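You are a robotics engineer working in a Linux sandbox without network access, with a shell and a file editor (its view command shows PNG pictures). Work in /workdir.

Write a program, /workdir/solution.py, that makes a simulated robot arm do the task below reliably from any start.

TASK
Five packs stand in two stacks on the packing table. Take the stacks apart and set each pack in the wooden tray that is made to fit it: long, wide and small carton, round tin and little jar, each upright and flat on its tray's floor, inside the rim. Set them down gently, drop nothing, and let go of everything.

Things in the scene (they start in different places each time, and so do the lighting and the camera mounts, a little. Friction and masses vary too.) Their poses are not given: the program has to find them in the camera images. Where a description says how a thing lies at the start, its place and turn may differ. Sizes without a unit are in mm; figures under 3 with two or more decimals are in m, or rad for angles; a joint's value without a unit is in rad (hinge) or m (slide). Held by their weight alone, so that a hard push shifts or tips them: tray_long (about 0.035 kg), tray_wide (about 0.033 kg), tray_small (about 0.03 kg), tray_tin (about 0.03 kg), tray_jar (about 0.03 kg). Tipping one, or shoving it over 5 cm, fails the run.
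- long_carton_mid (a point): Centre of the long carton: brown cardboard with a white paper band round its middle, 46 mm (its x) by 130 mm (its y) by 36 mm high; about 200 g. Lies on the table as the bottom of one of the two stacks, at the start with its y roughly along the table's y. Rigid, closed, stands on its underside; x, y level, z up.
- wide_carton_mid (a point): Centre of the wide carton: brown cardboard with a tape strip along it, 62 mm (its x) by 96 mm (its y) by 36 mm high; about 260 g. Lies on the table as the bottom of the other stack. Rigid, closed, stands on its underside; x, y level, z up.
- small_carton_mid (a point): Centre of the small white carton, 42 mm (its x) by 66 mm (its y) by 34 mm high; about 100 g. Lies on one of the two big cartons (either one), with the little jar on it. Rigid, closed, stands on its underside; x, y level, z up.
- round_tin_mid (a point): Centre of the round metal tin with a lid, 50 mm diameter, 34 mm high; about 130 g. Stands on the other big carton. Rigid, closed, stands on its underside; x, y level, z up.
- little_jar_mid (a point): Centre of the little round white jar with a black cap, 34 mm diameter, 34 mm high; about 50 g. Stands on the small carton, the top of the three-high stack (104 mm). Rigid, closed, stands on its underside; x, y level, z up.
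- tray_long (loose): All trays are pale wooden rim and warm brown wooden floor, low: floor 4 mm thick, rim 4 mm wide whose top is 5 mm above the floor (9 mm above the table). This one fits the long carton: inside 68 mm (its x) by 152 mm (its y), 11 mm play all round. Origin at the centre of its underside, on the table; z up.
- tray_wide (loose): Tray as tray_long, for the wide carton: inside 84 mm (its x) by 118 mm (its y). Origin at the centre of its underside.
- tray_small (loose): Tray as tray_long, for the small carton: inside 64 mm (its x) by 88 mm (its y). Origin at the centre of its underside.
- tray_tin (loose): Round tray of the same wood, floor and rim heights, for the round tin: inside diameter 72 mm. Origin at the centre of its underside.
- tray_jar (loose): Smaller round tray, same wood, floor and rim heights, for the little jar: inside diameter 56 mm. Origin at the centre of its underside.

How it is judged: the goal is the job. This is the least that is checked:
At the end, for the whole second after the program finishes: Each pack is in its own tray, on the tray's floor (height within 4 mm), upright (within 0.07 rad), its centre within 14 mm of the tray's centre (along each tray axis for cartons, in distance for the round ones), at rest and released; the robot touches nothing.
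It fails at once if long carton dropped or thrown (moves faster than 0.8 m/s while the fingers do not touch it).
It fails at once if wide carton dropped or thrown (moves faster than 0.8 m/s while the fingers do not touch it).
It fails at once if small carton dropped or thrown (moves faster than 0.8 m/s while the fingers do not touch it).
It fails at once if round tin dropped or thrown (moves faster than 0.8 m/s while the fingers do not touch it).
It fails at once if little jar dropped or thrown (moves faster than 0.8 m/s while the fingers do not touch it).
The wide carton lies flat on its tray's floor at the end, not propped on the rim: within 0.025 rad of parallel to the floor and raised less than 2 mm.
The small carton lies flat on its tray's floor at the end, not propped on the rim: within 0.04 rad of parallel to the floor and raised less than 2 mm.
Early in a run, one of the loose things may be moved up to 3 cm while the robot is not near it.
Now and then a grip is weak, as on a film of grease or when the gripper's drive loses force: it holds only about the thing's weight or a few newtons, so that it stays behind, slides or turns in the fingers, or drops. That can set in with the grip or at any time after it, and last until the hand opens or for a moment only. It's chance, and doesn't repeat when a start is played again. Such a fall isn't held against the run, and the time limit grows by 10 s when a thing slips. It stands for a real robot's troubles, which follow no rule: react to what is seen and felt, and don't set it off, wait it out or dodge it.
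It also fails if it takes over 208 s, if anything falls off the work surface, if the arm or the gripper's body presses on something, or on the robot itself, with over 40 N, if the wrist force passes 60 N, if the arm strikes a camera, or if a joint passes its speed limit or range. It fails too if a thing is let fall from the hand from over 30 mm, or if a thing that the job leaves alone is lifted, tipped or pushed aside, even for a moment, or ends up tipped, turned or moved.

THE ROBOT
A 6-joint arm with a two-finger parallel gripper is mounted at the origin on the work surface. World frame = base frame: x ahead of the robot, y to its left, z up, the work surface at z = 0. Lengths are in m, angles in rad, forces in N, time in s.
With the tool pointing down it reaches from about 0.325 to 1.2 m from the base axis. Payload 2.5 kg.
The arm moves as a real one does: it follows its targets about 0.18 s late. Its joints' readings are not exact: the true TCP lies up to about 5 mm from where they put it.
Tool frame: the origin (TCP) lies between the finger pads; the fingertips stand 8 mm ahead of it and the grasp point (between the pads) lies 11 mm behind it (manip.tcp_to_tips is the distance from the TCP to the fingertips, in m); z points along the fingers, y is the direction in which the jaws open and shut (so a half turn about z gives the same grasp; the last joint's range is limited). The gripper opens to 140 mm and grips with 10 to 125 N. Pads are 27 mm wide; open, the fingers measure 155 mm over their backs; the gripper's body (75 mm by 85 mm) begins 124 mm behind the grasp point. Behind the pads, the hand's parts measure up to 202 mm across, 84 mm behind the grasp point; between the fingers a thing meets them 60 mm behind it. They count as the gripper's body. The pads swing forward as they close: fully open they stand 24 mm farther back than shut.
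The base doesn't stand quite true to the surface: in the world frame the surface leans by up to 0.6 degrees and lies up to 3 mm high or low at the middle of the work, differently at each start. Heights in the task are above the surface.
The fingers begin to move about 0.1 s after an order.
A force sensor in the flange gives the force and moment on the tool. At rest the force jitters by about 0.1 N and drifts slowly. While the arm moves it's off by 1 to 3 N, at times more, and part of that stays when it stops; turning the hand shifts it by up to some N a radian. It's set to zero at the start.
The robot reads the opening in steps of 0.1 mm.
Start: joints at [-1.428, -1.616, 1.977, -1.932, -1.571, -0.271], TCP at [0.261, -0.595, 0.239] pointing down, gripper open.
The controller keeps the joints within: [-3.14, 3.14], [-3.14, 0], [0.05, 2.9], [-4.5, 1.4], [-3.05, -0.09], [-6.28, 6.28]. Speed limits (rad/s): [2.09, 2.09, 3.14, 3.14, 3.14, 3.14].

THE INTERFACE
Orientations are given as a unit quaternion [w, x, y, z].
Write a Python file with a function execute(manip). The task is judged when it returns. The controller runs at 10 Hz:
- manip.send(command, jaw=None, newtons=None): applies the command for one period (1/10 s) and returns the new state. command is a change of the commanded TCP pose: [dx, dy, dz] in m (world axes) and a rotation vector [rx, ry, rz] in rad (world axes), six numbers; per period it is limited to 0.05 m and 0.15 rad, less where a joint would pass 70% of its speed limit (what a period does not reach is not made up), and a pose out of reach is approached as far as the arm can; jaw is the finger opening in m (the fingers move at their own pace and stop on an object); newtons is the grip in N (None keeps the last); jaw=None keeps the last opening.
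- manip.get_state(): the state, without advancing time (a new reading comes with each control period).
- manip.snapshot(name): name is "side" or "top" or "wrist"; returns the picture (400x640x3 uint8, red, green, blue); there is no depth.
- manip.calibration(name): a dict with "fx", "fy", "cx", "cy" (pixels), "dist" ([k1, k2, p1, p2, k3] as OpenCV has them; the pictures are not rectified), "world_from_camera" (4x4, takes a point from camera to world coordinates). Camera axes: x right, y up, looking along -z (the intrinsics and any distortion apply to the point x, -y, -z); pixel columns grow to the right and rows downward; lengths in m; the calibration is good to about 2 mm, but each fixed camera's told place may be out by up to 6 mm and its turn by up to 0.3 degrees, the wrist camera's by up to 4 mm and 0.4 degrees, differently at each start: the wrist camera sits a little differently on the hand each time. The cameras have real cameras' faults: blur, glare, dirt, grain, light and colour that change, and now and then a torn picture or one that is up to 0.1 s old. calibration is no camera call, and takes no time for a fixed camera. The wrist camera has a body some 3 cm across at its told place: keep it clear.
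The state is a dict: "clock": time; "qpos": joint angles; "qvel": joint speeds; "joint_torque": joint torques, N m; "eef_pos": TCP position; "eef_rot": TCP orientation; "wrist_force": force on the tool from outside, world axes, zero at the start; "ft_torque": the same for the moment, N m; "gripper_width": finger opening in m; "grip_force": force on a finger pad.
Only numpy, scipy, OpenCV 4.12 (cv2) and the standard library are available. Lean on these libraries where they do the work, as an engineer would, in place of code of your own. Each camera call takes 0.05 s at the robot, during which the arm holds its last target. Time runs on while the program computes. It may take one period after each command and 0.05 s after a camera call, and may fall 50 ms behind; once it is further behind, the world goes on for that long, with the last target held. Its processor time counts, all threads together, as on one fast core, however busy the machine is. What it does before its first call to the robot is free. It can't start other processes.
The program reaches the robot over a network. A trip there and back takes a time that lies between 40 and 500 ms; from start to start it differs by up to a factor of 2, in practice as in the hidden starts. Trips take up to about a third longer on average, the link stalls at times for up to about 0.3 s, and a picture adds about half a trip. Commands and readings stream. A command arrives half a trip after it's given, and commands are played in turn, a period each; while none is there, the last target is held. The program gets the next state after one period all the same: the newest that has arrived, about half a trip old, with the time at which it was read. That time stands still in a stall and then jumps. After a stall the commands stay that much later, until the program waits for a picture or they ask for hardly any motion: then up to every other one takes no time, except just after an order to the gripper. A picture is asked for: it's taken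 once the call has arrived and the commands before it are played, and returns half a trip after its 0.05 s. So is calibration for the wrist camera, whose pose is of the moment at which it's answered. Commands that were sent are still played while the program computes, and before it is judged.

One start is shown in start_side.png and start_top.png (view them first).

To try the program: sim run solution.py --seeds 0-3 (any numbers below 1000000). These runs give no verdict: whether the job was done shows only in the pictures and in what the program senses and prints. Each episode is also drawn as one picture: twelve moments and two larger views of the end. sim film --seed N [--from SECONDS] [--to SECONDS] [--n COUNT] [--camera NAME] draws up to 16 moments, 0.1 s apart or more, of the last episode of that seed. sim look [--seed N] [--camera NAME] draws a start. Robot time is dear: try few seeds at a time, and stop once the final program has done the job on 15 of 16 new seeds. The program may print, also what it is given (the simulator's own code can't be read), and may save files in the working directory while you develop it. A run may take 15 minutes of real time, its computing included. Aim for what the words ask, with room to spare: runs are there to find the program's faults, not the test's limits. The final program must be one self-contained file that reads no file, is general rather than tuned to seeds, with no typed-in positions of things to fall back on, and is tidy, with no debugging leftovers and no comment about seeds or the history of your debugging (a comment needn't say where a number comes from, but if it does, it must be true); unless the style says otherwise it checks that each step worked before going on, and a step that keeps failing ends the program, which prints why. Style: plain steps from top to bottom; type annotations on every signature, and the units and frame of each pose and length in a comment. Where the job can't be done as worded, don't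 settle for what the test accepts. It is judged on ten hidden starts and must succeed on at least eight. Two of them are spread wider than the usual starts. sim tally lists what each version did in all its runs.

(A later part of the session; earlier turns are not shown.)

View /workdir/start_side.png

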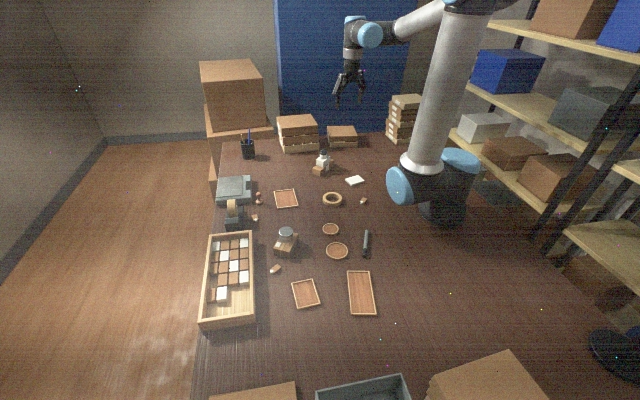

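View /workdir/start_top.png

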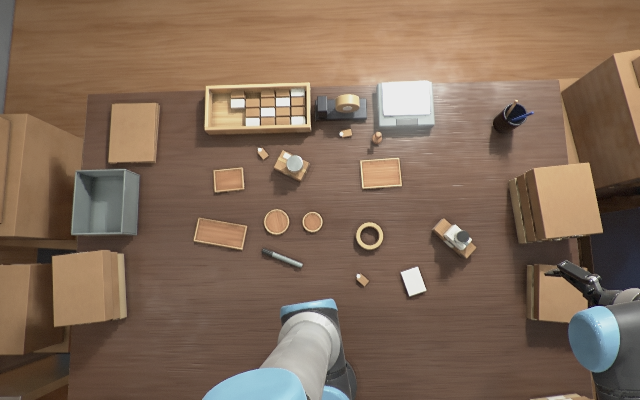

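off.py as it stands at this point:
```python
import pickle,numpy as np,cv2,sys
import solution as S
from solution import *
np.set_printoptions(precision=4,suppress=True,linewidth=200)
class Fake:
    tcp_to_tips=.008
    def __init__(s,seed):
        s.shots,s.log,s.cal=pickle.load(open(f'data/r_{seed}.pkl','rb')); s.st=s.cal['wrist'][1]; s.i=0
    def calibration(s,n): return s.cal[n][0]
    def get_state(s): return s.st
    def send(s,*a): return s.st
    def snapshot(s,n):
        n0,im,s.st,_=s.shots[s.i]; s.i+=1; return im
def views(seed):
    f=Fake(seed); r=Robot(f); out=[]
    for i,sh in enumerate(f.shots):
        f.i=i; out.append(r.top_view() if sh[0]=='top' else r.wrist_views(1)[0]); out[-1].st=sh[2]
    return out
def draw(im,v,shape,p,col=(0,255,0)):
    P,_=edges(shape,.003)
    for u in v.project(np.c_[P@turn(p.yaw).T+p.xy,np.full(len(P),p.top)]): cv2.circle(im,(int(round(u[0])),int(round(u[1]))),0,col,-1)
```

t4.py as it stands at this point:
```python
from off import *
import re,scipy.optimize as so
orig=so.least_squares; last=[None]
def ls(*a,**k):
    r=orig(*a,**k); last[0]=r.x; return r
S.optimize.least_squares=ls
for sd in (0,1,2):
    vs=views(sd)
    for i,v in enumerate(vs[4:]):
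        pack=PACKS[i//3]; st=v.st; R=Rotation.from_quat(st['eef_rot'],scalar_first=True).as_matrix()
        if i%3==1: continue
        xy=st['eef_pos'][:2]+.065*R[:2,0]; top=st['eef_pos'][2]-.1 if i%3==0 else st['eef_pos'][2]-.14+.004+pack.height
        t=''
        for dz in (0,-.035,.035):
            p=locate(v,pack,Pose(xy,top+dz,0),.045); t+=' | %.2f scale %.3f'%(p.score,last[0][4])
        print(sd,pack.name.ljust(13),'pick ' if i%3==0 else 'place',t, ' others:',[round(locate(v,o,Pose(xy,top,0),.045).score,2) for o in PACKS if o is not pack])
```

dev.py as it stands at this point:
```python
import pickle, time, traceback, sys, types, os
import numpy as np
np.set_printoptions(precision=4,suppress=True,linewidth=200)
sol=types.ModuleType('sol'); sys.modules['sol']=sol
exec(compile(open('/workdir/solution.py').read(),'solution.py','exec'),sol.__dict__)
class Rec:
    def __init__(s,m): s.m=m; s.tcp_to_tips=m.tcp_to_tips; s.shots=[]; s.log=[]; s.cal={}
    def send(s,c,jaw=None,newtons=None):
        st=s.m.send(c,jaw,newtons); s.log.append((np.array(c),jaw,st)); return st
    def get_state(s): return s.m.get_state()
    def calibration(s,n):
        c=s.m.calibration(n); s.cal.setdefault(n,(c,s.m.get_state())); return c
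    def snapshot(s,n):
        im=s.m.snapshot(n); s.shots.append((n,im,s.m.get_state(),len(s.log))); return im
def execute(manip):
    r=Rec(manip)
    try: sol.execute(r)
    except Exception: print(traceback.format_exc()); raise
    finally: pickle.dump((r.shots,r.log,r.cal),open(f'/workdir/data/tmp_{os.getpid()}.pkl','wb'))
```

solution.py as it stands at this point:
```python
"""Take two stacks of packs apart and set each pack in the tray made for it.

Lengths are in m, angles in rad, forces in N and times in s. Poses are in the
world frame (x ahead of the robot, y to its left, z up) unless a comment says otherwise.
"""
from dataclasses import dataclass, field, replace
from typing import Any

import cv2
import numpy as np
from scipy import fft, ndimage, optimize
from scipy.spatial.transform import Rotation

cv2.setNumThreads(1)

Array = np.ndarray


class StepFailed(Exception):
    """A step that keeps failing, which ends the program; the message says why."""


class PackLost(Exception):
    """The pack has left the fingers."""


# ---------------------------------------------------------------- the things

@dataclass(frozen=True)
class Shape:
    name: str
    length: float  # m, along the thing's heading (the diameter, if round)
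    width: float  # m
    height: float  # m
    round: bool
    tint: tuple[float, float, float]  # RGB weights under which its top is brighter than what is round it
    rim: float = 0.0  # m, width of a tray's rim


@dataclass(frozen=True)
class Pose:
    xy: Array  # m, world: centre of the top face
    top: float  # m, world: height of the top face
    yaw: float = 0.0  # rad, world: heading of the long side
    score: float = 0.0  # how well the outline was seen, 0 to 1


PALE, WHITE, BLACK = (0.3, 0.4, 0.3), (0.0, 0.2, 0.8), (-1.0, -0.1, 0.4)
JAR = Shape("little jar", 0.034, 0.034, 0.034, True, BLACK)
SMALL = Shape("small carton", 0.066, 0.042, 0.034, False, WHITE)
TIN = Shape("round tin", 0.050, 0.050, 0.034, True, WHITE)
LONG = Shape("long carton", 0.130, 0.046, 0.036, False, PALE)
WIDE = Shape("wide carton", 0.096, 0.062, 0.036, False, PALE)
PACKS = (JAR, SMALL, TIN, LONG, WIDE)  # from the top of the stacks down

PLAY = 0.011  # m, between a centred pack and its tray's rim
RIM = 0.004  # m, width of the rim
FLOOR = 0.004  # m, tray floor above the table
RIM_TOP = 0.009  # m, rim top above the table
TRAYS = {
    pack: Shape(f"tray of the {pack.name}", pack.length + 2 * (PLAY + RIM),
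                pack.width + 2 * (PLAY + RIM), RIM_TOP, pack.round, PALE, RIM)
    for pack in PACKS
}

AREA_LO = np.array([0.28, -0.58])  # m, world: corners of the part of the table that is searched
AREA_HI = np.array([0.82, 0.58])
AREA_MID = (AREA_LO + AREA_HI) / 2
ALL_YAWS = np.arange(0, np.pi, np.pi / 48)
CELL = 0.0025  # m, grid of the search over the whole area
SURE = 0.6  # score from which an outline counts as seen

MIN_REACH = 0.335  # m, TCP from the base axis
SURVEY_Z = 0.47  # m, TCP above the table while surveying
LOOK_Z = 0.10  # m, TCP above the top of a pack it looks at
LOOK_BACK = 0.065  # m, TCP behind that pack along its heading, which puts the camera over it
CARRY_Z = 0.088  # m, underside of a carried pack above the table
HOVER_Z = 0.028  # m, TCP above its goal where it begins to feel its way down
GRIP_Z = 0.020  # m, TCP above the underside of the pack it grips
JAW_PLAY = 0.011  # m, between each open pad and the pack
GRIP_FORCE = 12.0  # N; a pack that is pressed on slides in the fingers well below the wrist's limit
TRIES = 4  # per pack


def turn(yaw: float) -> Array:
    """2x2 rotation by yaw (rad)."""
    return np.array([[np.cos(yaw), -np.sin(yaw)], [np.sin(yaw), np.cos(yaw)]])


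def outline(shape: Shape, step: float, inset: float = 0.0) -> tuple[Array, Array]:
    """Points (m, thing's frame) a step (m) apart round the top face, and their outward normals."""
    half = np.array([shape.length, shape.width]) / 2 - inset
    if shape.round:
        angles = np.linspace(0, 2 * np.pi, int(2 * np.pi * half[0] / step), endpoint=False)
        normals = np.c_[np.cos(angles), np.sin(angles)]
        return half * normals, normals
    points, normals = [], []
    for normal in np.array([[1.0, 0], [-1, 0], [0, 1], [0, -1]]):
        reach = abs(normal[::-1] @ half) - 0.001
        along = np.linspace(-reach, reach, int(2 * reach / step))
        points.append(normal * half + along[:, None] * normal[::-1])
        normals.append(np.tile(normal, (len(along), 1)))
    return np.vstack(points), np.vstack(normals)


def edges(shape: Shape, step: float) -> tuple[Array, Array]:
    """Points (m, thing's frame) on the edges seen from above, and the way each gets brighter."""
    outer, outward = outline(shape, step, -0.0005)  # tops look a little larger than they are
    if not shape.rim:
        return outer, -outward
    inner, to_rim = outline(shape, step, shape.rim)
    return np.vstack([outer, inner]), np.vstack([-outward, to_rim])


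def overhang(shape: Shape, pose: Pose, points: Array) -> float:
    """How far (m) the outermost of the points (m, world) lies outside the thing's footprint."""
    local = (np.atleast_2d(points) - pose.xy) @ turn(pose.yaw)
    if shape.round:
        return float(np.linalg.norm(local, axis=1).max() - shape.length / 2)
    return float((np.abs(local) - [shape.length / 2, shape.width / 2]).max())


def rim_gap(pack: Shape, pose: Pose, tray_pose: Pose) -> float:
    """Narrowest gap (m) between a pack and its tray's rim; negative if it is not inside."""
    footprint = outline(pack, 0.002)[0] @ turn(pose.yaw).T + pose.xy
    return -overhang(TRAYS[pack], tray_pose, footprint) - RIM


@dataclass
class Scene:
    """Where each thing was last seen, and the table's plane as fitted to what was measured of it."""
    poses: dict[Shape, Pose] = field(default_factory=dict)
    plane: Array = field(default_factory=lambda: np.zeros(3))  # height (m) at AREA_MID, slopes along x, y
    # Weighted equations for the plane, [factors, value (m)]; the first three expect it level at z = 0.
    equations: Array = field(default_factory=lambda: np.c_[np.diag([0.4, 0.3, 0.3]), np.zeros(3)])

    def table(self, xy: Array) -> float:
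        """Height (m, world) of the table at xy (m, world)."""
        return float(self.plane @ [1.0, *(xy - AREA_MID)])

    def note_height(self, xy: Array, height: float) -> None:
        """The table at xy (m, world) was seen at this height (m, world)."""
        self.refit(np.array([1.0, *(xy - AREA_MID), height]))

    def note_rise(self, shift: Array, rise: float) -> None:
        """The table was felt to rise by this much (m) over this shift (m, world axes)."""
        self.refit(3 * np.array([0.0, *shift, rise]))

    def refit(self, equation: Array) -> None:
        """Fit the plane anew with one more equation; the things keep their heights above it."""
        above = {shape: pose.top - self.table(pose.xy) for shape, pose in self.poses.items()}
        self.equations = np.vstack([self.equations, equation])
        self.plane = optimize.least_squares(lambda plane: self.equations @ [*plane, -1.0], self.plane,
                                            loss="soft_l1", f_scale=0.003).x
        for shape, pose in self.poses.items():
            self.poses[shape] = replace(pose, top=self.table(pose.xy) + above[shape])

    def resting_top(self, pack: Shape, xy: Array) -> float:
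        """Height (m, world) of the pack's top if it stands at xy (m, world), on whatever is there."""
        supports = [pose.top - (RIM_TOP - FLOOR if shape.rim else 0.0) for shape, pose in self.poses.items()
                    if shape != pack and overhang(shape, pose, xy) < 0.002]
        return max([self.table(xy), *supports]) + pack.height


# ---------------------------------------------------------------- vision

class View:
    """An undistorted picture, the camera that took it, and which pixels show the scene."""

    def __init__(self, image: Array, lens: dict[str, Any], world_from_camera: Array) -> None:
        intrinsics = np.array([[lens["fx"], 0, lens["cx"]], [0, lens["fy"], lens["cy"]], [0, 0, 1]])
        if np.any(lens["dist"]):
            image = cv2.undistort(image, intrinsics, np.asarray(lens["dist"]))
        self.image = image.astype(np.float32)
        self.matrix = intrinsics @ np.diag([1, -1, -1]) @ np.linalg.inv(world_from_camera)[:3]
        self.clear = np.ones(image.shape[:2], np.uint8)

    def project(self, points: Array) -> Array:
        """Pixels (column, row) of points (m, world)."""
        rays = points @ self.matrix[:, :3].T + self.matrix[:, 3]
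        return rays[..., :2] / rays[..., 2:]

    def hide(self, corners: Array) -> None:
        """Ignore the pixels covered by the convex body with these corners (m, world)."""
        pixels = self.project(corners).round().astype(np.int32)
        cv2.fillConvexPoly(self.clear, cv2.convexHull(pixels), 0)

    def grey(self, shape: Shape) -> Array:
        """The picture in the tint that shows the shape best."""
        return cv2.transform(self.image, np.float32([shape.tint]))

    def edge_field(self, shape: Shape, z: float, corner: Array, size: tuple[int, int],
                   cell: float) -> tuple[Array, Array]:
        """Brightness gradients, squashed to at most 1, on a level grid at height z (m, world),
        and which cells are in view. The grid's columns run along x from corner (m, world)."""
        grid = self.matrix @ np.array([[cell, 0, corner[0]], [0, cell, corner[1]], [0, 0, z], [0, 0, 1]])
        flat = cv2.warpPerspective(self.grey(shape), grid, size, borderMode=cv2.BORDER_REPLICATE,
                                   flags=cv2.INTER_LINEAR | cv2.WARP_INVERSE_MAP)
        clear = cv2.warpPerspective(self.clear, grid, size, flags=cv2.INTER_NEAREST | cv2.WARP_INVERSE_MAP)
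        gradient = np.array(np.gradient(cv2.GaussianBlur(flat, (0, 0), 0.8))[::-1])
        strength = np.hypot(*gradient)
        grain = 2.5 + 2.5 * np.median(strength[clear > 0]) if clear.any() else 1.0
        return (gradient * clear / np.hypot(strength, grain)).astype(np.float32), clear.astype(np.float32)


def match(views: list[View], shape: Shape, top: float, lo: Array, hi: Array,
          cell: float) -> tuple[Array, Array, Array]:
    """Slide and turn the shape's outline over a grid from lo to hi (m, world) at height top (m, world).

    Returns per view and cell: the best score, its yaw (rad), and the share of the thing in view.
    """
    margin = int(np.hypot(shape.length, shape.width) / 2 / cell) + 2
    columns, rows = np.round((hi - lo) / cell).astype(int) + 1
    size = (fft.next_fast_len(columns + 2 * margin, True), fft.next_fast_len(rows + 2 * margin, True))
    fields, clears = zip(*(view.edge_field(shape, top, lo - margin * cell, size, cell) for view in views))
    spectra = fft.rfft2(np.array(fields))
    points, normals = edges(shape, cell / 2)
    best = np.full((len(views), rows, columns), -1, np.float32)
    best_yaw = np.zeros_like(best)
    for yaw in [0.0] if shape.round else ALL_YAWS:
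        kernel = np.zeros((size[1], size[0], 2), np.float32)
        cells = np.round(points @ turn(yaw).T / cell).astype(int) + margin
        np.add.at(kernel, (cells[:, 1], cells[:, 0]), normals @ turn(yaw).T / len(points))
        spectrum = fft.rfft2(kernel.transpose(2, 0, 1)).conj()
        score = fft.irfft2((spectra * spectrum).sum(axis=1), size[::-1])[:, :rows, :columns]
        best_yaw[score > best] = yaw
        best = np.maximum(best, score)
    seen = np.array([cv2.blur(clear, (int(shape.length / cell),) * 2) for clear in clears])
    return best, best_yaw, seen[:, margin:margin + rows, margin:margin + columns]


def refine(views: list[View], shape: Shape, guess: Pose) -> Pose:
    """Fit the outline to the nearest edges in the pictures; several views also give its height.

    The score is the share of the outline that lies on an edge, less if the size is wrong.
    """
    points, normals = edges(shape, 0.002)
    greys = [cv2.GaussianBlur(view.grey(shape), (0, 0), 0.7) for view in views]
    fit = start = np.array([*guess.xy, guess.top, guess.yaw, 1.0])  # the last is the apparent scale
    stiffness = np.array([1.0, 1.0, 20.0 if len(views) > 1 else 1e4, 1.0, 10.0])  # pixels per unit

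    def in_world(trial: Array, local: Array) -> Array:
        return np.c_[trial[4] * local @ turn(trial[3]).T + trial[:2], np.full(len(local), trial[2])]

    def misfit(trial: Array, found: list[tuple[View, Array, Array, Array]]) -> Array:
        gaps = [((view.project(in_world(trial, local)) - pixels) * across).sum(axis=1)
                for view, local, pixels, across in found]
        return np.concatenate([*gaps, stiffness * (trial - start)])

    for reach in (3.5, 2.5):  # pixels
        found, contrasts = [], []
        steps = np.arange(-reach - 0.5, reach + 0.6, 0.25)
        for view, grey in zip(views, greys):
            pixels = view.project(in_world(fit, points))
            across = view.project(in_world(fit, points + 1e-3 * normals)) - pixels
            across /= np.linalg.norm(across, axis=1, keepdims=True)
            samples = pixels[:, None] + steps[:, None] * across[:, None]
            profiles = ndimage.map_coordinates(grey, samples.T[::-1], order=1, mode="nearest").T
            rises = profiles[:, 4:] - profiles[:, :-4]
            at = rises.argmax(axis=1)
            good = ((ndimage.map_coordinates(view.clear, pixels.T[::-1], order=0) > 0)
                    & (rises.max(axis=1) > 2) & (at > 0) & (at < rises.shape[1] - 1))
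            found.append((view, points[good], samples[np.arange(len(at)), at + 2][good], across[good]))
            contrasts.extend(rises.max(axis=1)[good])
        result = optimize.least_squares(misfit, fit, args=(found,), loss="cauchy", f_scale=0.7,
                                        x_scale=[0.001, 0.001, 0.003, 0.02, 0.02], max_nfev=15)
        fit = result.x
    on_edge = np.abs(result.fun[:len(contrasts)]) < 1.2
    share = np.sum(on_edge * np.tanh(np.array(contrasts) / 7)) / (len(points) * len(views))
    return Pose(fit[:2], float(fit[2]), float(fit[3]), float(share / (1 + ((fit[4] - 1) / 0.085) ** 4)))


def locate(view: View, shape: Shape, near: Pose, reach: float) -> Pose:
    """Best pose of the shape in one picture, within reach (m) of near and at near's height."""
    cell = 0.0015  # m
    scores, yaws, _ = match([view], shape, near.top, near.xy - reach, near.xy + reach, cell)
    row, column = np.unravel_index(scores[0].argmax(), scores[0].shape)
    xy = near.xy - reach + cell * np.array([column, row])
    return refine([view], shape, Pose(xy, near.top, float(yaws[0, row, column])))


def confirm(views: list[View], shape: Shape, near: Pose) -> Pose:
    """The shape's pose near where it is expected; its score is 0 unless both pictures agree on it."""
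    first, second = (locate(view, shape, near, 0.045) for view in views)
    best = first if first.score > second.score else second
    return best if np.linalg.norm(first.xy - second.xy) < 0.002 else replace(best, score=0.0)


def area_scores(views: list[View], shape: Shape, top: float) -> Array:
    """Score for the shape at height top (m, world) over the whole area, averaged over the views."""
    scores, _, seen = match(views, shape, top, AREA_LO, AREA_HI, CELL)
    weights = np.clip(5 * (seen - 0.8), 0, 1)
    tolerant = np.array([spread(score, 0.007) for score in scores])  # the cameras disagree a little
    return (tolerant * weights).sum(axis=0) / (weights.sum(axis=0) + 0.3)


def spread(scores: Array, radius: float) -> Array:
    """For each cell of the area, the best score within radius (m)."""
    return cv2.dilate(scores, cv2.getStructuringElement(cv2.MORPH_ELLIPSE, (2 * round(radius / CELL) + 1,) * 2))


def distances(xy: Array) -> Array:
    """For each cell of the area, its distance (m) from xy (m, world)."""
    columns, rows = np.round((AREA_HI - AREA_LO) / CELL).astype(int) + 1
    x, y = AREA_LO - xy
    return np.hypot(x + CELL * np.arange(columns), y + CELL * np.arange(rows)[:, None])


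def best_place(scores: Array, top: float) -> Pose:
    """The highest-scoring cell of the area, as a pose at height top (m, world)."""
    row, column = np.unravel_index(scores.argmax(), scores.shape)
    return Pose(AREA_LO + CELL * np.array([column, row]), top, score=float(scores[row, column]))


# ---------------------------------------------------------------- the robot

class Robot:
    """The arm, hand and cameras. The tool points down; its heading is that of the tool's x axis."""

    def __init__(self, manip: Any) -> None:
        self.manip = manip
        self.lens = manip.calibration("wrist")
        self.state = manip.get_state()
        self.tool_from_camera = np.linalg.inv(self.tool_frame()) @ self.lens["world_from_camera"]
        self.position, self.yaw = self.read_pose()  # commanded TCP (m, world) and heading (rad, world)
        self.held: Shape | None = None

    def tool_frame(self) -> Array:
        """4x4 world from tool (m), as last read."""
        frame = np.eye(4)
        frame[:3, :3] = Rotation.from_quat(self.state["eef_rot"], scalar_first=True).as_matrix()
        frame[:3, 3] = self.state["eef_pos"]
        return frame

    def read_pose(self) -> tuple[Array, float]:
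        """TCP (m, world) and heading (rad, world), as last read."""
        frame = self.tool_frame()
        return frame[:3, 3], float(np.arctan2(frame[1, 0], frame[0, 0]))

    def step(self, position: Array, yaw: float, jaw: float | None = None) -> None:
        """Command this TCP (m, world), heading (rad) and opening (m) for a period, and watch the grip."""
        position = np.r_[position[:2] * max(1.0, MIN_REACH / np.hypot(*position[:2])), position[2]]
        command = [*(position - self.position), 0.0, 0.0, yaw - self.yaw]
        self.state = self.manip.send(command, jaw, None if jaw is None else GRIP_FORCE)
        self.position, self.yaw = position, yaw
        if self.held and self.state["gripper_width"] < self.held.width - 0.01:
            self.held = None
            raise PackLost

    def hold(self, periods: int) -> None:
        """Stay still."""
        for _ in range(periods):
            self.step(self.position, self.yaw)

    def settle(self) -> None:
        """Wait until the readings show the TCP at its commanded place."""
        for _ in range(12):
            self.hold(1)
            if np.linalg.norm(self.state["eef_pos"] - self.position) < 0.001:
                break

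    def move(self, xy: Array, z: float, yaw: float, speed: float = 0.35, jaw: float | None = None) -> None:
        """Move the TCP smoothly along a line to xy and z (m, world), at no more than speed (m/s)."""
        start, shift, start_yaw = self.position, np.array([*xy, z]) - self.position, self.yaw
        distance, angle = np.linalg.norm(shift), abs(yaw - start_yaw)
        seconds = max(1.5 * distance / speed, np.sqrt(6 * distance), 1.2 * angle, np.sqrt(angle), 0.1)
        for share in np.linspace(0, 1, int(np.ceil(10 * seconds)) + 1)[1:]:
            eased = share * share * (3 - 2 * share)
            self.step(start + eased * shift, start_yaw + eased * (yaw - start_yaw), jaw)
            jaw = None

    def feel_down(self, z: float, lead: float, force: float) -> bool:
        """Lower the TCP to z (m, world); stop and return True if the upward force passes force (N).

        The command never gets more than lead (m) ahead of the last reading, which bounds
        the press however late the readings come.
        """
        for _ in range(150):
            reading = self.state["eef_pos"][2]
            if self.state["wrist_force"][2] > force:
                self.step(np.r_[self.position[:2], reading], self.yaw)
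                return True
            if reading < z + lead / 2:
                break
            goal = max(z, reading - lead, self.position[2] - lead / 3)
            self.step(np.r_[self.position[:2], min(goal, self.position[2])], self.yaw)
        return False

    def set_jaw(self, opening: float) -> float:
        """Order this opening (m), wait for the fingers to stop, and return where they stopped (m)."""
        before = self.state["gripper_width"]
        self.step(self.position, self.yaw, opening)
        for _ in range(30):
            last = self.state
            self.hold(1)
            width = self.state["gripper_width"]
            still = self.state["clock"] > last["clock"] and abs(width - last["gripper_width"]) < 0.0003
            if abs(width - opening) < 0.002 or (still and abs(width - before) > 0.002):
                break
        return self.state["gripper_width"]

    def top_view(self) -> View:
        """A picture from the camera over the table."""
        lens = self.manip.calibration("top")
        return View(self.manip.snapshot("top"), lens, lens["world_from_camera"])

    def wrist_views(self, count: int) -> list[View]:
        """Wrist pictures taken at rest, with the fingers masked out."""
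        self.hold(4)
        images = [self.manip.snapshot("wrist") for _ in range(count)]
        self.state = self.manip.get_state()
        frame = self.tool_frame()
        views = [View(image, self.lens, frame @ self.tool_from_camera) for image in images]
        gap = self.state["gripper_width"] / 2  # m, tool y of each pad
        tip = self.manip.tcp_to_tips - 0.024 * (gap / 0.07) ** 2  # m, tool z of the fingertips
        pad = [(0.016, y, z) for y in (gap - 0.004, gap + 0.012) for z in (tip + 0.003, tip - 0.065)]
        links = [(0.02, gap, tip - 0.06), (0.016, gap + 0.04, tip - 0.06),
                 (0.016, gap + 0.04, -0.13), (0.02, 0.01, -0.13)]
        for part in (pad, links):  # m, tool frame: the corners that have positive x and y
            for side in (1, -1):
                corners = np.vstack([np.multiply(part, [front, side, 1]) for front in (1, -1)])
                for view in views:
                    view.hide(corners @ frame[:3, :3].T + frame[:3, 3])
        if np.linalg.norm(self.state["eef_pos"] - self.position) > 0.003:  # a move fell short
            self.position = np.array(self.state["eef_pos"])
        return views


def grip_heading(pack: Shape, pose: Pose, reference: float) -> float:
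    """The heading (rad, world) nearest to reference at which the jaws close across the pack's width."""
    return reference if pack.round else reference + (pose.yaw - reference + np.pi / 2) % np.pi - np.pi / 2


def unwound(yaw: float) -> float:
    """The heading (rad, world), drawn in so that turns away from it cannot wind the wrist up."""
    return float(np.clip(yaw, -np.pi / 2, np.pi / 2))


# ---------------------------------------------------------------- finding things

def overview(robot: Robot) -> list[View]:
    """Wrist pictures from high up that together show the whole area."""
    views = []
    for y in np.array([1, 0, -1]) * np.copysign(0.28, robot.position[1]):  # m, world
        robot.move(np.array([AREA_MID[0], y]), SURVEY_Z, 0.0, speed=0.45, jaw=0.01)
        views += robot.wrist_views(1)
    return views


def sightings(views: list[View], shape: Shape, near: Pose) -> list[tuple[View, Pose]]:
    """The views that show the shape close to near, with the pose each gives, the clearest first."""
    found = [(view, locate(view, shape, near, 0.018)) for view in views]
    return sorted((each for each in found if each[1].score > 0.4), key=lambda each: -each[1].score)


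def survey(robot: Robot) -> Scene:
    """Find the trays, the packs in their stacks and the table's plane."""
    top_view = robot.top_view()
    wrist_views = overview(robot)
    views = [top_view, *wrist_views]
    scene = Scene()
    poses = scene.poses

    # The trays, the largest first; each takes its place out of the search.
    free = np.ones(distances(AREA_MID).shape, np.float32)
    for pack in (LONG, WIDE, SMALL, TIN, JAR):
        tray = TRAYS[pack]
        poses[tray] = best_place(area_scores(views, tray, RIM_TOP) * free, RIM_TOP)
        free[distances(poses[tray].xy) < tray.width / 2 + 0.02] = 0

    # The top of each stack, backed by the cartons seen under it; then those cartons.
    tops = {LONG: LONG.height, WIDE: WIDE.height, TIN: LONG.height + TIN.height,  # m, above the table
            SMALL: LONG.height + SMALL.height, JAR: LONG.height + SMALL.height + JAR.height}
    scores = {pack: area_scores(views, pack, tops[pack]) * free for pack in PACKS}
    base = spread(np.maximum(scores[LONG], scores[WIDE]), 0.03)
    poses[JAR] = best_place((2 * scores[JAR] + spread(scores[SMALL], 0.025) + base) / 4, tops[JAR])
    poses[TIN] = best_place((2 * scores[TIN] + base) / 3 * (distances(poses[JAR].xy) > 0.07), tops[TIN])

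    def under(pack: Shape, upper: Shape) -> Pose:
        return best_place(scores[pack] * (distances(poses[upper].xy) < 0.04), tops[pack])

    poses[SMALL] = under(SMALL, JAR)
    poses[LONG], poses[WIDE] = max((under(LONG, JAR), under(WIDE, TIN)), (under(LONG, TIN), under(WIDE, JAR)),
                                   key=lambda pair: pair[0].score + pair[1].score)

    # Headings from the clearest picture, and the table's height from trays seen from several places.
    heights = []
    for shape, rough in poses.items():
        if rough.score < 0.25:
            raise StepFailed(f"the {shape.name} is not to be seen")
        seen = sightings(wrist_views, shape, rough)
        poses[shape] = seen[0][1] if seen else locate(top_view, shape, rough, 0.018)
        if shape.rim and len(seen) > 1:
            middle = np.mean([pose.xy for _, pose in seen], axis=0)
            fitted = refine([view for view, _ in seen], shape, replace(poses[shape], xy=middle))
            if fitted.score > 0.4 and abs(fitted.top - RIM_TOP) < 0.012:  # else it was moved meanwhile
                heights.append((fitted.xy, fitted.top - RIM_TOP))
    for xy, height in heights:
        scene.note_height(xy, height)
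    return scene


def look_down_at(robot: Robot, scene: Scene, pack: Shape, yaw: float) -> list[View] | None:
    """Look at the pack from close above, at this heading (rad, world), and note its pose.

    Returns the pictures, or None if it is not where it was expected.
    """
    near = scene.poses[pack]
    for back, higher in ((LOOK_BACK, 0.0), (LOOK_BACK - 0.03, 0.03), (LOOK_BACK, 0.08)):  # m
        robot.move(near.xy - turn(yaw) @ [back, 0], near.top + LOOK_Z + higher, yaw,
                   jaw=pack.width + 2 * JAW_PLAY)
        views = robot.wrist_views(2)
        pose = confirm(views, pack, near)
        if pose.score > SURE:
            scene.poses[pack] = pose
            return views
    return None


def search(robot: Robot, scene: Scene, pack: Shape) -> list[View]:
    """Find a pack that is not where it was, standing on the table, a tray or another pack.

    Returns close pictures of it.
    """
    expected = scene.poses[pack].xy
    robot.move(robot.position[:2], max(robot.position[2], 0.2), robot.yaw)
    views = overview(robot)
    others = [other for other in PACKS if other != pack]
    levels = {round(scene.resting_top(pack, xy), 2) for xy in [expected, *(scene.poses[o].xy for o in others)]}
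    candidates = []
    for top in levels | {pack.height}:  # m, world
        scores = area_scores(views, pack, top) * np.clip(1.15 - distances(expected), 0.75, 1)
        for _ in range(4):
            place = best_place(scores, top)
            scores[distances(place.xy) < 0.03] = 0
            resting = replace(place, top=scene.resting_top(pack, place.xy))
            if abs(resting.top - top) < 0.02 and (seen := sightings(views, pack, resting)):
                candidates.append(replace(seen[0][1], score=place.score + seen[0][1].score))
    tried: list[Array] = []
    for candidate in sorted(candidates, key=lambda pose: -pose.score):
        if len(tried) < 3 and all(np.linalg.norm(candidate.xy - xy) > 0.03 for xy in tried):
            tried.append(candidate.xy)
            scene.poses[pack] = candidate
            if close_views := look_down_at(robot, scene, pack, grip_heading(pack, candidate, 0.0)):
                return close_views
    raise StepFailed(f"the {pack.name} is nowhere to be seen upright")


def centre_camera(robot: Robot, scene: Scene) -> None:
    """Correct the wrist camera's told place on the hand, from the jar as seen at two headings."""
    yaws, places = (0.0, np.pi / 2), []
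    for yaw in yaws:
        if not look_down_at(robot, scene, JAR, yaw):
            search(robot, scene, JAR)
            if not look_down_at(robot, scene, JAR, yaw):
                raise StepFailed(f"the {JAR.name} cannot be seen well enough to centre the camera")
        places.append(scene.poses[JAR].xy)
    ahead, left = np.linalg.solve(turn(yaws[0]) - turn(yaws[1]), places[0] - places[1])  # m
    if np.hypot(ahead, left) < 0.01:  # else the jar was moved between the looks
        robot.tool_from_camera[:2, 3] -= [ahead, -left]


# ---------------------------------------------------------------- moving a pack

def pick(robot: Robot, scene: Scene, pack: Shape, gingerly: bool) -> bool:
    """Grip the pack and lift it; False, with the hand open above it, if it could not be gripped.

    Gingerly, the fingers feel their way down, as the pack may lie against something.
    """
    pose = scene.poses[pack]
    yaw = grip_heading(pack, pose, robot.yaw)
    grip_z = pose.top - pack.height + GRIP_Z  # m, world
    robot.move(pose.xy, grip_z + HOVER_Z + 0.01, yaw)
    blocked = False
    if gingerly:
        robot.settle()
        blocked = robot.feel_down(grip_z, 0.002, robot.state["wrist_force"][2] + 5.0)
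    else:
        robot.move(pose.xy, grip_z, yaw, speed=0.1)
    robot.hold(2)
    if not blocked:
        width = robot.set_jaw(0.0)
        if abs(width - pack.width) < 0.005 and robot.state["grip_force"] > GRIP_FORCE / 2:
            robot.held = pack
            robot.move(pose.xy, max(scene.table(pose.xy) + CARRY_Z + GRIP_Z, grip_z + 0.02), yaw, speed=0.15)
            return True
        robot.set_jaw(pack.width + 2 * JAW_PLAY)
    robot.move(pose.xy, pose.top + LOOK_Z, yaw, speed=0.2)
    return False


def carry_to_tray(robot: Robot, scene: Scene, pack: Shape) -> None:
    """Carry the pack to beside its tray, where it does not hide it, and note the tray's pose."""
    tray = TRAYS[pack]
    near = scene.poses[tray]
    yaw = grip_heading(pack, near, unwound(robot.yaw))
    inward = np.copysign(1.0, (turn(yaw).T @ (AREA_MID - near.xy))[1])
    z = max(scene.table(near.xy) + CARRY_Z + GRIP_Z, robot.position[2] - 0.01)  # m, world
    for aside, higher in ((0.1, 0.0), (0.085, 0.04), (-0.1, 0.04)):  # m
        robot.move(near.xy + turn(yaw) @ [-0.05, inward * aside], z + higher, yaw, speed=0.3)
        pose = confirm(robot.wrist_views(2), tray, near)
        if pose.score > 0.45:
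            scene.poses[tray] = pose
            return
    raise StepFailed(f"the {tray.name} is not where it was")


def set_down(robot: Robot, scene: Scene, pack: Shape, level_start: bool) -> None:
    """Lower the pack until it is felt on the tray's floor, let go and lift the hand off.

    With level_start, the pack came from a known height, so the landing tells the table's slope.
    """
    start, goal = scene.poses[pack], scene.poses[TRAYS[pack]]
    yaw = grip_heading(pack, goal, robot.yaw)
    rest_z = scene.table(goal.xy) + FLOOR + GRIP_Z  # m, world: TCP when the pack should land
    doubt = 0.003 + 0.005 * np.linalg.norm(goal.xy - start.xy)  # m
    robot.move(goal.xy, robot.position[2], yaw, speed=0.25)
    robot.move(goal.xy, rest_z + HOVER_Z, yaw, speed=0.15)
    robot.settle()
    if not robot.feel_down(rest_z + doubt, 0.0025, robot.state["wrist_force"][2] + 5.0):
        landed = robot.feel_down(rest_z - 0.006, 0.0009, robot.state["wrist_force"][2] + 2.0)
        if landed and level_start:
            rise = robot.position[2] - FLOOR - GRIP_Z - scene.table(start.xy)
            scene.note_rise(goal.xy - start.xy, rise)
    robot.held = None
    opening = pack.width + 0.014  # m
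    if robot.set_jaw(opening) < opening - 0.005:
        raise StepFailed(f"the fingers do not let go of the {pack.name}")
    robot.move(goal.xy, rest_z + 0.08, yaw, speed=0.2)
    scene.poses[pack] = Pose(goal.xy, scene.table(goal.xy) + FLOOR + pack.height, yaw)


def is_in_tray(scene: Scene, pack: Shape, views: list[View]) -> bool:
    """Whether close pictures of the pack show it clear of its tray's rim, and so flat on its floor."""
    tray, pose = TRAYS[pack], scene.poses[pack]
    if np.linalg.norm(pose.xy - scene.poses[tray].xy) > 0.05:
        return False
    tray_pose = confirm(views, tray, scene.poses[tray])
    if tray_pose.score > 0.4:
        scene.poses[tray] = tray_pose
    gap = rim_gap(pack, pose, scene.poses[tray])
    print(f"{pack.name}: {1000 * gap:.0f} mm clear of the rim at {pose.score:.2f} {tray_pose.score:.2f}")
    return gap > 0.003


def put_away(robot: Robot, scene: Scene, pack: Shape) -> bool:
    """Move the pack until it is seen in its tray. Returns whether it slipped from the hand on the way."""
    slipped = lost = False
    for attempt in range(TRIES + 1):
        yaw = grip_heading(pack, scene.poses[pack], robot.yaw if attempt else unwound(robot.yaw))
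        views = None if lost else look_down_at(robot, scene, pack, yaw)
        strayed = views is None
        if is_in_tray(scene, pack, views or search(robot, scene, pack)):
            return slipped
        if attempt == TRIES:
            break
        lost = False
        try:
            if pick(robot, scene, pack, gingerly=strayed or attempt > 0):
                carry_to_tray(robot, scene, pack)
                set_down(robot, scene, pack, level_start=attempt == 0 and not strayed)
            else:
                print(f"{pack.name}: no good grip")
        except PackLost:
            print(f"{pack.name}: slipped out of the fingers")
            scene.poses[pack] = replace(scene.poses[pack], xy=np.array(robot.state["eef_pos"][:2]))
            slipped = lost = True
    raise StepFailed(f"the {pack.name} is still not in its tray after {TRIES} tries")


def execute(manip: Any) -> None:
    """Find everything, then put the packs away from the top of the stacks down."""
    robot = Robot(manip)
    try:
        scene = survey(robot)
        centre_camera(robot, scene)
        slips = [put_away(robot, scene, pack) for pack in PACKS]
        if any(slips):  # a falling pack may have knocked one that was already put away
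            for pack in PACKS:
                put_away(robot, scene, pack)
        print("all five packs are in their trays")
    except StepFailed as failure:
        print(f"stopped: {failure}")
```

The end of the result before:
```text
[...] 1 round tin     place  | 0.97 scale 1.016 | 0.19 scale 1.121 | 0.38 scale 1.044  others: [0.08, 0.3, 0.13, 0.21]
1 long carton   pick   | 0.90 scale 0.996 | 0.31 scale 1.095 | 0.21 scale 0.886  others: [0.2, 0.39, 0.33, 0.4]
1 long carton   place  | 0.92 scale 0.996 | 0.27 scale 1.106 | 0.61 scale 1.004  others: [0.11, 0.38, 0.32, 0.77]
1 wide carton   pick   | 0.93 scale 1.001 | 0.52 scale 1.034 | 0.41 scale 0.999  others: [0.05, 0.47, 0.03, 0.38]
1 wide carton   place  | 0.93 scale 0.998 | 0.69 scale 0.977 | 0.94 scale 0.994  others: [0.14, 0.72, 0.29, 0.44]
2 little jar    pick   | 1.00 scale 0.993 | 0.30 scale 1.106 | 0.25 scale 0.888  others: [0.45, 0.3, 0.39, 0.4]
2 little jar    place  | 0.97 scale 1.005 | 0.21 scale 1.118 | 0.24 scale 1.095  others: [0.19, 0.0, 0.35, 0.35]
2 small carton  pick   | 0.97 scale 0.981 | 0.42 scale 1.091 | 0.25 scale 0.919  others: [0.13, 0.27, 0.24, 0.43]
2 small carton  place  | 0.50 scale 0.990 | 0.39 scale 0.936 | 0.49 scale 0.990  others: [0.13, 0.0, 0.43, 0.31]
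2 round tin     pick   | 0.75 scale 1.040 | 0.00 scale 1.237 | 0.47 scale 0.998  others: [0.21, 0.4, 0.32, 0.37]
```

```bash
cd /workdir; cat > t5.py <<'E'
from off import *
T=[]
for sd,i,pack in [(0,16,TIN),(1,18,TIN),(1,6,JAR),(0,10,TIN),(0,10,SMALL),(1,15,WIDE),(0,6,TIN),(2,9,SMALL)]:
    v=views(sd)[i]; st=v.st; R=Rotation.from_quat(st['eef_rot'],scalar_first=True).as_matrix()
    xy=st['eef_pos'][:2]+.065*R[:2,0]; top=st['eef_pos'][2]-.1
    p=locate(v,pack,Pose(xy,top,0),.045); im=v.image.astype(np.uint8)[...,::-1].copy(); draw(im,v,pack,p)
    t=cv2.resize(im[10:230,200:420],None,fx=2,fy=2,interpolation=cv2.INTER_NEAREST); cv2.putText(t,'%s %.2f'%(pack.name,p.score),(5,20),0,.7,(255,0,0),2); T.append(t)
cv2.imwrite('m.png',np.vstack([np.hstack(T[:4]),np.hstack(T[4:])]))
E
python3 t5.py
```

View /workdir/m.png

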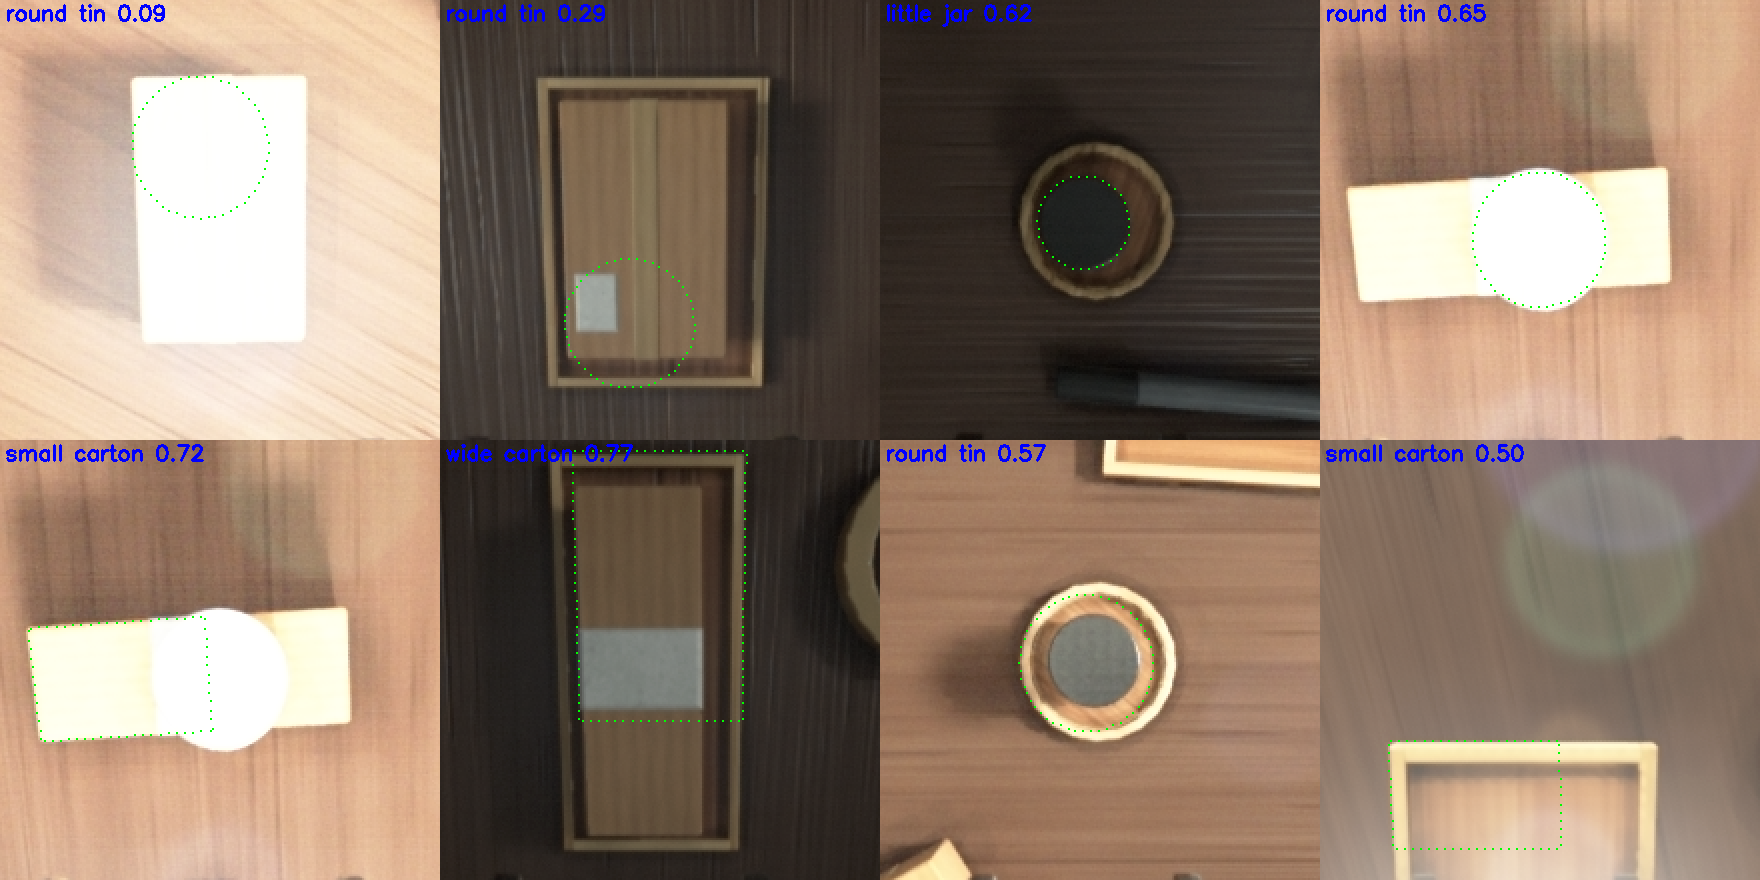

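```bash
cd /workdir; python3 - <<'E'
s=open('solution.py').read()
s=s.replace("""        self.image = image.astype(np.float32)
""","""        gain = np.clip(110 / (np.median(image[:200:4, ::4]) + 1), 1, 3)  # brightens a dark picture
        self.image = image * np.float32(gain)
""")
a=s.index("    for reach in (3.5, 2.5):"); b=s.index("def locate(")
s=s[:a]+'''    for reach in (3.5, 2.5):  # pixels
        found, used, crispness = [], [], []
        steps = np.arange(-reach - 0.5, reach + 0.6, 0.25)
        for view, grey in zip(views, greys):
            pixels = view.project(in_world(fit, points))
            across = view.project(in_world(fit, points + 1e-3 * normals)) - pixels
            across /= np.linalg.norm(across, axis=1, keepdims=True)
            samples = pixels[:, None] + steps[:, None] * across[:, None]
            profiles = ndimage.map_coordinates(grey, samples.T[::-1], order=1, mode="nearest").T
            rises = profiles[:, 4:] - profiles[:, :-4]
            at = rises.argmax(axis=1)
            good = ((ndimage.map_coordinates(view.clear, pixels.T[::-1], order=0) > 0)
                    & (rises.max(axis=1) > 2) & (at > 0) & (at < rises.shape[1] - 1))
            found.append((view, points[good], samples[np.arange(len(at)), at + 2][good], across[good]))
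            grain = 4 + 3 * np.median(np.abs(np.diff(grey[:200:4])))
            used.extend(np.flatnonzero(good))
            crispness.extend(np.tanh(rises.max(axis=1)[good] / grain))
        result = optimize.least_squares(misfit, fit, args=(found,), loss="cauchy", f_scale=0.7,
                                        x_scale=[0.001, 0.001, 0.003, 0.02, 0.02], max_nfev=15)
        fit = result.x
    on_edge = np.zeros(len(points))
    np.add.at(on_edge, np.array(used, int), (np.abs(result.fun[:len(used)]) < 1.2) * crispness / len(views))
    score = on_edge.mean() / (1 + ((fit[4] - 1) / 0.085) ** 4)
    if not shape.round:
        sides = [on_edge[(normals == normal).all(axis=1)].mean() for normal in np.unique(normals, axis=0)]
        score *= min(1.0, 0.6 + 0.6 * (min(sides) if not shape.rim else 1.0))
    return Pose(fit[:2], float(fit[2]), float(fit[3]), float(score))


'''+s[b:]
s=s.replace("""    if not shape.round:
        sides = [on_edge[(normals == normal).all(axis=1)].mean() for normal in np.unique(normals, axis=0)]
        score *= min(1.0, 0.6 + 0.6 * (min(sides) if not shape.rim else 1.0))
""","""    if not shape.round and not shape.rim:
        weakest = min(on_edge[normals @ side > 0.5].mean() for side in ([1, 0], [-1, 0], [0, 1], [0, -1]))
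        score *= min(1.0, 0.6 + 0.6 * weakest)
""")
s=s.replace("less if the size is wrong.","less if the size is wrong\n    or a carton lacks one of its sides.")
s=s.replace("""def look_down_at(robot: Robot, scene: Scene, pack: Shape, yaw: float) -> list[View] | None:
    \"\"\"Look at the pack from close above, at this heading (rad, world), and note its pose.

    Returns the pictures, or None if it is not where it was expected.
""","""def look_down_at(robot: Robot, scene: Scene, pack: Shape, yaw: float, expected: bool = True) -> list[View] | None:
    \"\"\"Look at the pack from close above, at this heading (rad, world), and note its pose.

    Returns the pictures, or None if it is not there. A faint outline will do just where it is expected.
""")
s=s.replace("""        if pose.score > SURE:
""","""        if pose.score > (FAINT if expected and np.linalg.norm(pose.xy - near.xy) < 0.01 else SURE):
""")
s=s.replace("grip_heading(pack, candidate, 0.0)):","grip_heading(pack, candidate, 0.0), False):")
s=s.replace("SURE = 0.6  # score from which an outline counts as seen","SURE = 0.65  # score from which an outline counts as seen\nFAINT = 0.42  # score from which it does where the thing is expected")
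s=s.replace("pose.score > 0.45:","pose.score > FAINT:").replace("tray_pose.score > 0.4:","tray_pose.score > FAINT:").replace("each[1].score > 0.4)","each[1].score > FAINT)").replace("fitted.score > 0.4 ","fitted.score > FAINT ")
open('solution.py','w').write(s)
d=open('dev.py').read()
d=d.replace("def execute(manip):","""def wrap(owner,name,fmt):
    f=getattr(owner,name)
    def g(*a,**k):
        r=f(*a,**k); print('   ',name,fmt(r,*a,**k)); return r
    setattr(owner,name,g)
P=lambda p:'(%.4f %.4f z%.4f yaw%.2f s%.2f)'%(*p.xy,p.top,p.yaw,p.score)
wrap(sol,'confirm',lambda r,v,s,n:f'{s.name} {P(r)} d={(r.xy-n.xy)*1000}')
wrap(sol,'survey',lambda r,rb:f't={rb.state["clock"]:.1f} {r.plane} n={len(r.equations)-3} '+' '.join('%.2f'%p.score for p in r.poses.values()))
wrap(sol,'centre_camera',lambda r,rb,sc:f'{rb.tool_from_camera[:3,3]}')
wrap(sol.Robot,'feel_down',lambda r,rb,z,l,f:f't={rb.state["clock"]:.1f} {r} above goal {(rb.position[2]-z)*1000:.1f} F-thr {rb.state["wrist_force"][2]-f:.1f}')
def execute(manip):""")
open('dev.py','w').write(d)
E
python3 t4.py
cat > t6.py <<'E'
from off import *
import time
for sd in sys.argv[1:]:
    f=Fake(sd); r=Robot(f); t=time.process_time(); sc=survey(r); print(sd,'%.1f s'%(time.process_time()-t),sc.plane,len(sc.equations)-3)
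    for s,p in sc.poses.items(): print('  ',s.name,p.xy,'%.4f %.2f %.2f'%(p.top,p.yaw,p.score))
E
python3 t6.py 0 1 2
```

```text
0 little jar    pick   | 1.00 scale 1.014 | 0.28 scale 1.108 | 0.83 scale 0.943  others: [0.45, 0.27, 0.23, 0.25]
0 little jar    place  | 0.99 scale 1.016 | 0.16 scale 1.127 | 0.41 scale 1.074  others: [0.16, 0.61, 0.05, 0.21]
0 small carton  pick   | 0.82 scale 1.022 | 0.35 scale 0.957 | 0.27 scale 0.996  others: [0.13, 0.19, 0.27, 0.3]
0 small carton  place  | 1.00 scale 1.013 | 0.18 scale 1.124 | 0.37 scale 1.033  others: [0.14, 0.27, 0.21, 0.3]
0 round tin     pick   | 0.63 scale 1.050 | 0.31 scale 0.992 | 0.62 scale 0.948  others: [0.25, 0.43, 0.37, 0.25]
0 round tin     place  | 0.92 scale 1.009 | 0.20 scale 1.118 | 0.53 scale 0.952  others: [0.07, 0.13, 0.14, 0.28]
0 long carton   pick   | 0.96 scale 1.027 | 0.11 scale 1.141 | 0.29 scale 0.996  others: [0.08, 0.09, 0.35, 0.27]
0 long carton   place  | 0.92 scale 0.996 | 0.26 scale 1.107 | 0.82 scale 0.996  others: [0.2, 0.24, 0.36, 0.43]
0 wide carton   pick   | 0.96 scale 1.025 | 0.30 scale 1.004 | 0.30 scale 1.000  others: [0.09, 0.4, 0.09, 0.26]
0 wide carton   place  | 1.00 scale 0.989 | 0.41 scale 0.966 | 0.46 scale 1.012  others: [0.24, 0.39, 0.22, 0.37]
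1 little jar    pick   | 1.00 scale 1.004 | 0.26 scale 1.107 | 0.40 scale 0.906  others: [0.34, 0.29, 0.23, 0.35]
1 little jar    place  | 0.76 scale 1.020 | 0.14 scale 1.124 | 0.08 scale 1.104  others: [0.11, 0.26, 0.3, 0.2]
1 small carton  pick   | 0.98 scale 0.983 | 0.42 scale 1.092 | 0.14 scale 0.979  others: [0.13, 0.2, 0.13, 0.34]
1 small carton  place  | 0.94 scale 0.988 | 0.41 scale 1.011 | 0.39 scale 1.002  others: [0.19, 0.24, 0.27, 0.34]
1 round tin     pick   | 0.96 scale 1.035 | 0.04 scale 1.187 | 0.37 scale 1.044  others: [0.27, 0.32, 0.24, 0.26]
1 round tin     place  | 1.00 scale 1.016 | 0.19 scale 1.122 | 0.44 scale 1.050  others: [0.0, 0.22, 0.11, 0.15]
1 long carton   pick   | 0.98 scale 0.996 | 0.30 scale 1.017 | 0.15 scale 0.995  others: [0.2, 0.28, 0.15, 0.28]
1 long carton   place  | 0.94 scale 0.996 | 0.25 scale 1.105 | 0.39 scale 1.005  others: [0.22, 0.23, 0.24, 0.46]
1 wide carton   pick   | 1.00 scale 1.001 | 0.40 scale 1.028 | 0.22 scale 0.971  others: [0.23, 0.33, 0.28, 0.13]
1 wide carton   place  | 0.93 scale 0.998 | 0.42 scale 0.976 | 0.94 scale 0.994  others: [0.17, 0.44, 0.33, 0.28]
2 little jar    pick   | 1.00 scale 0.993 | 0.30 scale 1.106 | 0.25 scale 0.888  others: [0.29, 0.3, 0.23, 0.24]
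2 little jar    place  | 0.98 scale 1.005 | 0.21 scale 1.118 | 0.24 scale 1.095  others: [0.14, 0.0, 0.21, 0.22]
2 small carton  pick   | 0.98 scale 0.981 | 0.43 scale 1.091 | 0.16 scale 0.919  others: [0.13, 0.27, 0.24, 0.26]
2 small carton  place  | 0.30 scale 0.990 | 0.24 scale 0.936 | 0.29 scale 0.990  others: [0.13, 0.0, 0.26, 0.19]
2 round tin     pick   | 0.78 scale 1.040 | 0.00 scale 1.237 | 0.48 scale 0.998  others: [0.22, 0.26, 0.19, 0.23]
0 2.5 s [ 0.0029  0.0025 -0.0016] 4
   tray of the long carton [ 0.6703 -0.1517] 0.0124 1.22 1.00
   tray of the wide carton [ 0.5238 -0.2799] 0.0123 1.34 1.00
   tray of the small carton [0.6773 0.0789] 0.0121 1.51 1.00
   tray of the round tin [ 0.5838 -0.0716] 0.0121 -0.11 1.00
   tray of the little jar [0.5697 0.1316] 0.0117 -0.15 1.00
   little jar [0.4354 0.1997] 0.1063 0.77 0.86
   round tin [0.4583 0.4018] 0.0720 -0.22 0.99
   small carton [0.4445 0.1987] 0.0723 0.06 0.62
   long carton [0.4539 0.3932] 0.0380 3.05 0.35
   wide carton [0.4362 0.2007] 0.0383 0.51 0.87
1 2.3 s [ 0.0011  0.0026 -0.0047] 5
   tray of the long carton [ 0.5364 -0.0888] 0.0105 1.60 1.00
   tray of the wide carton [ 0.388  -0.4528] 0.0118 1.53 0.74
   tray of the small carton [0.5515 0.1927] 0.0092 1.41 1.00
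   tray of the round tin [0.4412 0.0709] 0.0095 0.08 0.99
   tray of the little jar [0.391  0.2075] 0.0087 -0.02 1.00
   little jar [ 0.691  -0.0588] 0.1057 -0.04 1.00
   round tin [0.479 0.422] 0.0689 -0.02 0.90
   small carton [ 0.6939 -0.0617] 0.0718 1.91 0.88
   long carton [ 0.6971 -0.0652] 0.0378 1.87 0.96
   wide carton [0.4622 0.4208] 0.0349 3.01 0.65
2 2.1 s [-0.0021  0.003  -0.0051] 5
   tray of the long carton [0.4063 0.3403] 0.0048 1.32 1.00
   tray of the wide carton [0.5962 0.0381] 0.0069 1.66 1.00
   tray of the small carton [ 0.5841 -0.1671] 0.0079 1.35 1.00
   tray of the round tin [0.4184 0.1597] 0.0057 -0.14 1.00
   tray of the little jar [0.489  0.0346] 0.0066 -0.17 1.00
   little jar [ 0.5276 -0.3595] 0.1037 -0.48 0.84
   round tin [0.5278 0.2257] 0.0667 0.51 0.92
   small carton [ 0.5179 -0.3564] 0.0697 2.59 0.68
   long carton [ 0.5142 -0.3504] 0.0356 2.54 0.60
   wide carton [0.5303 0.2251] 0.0327 1.85 0.92
```

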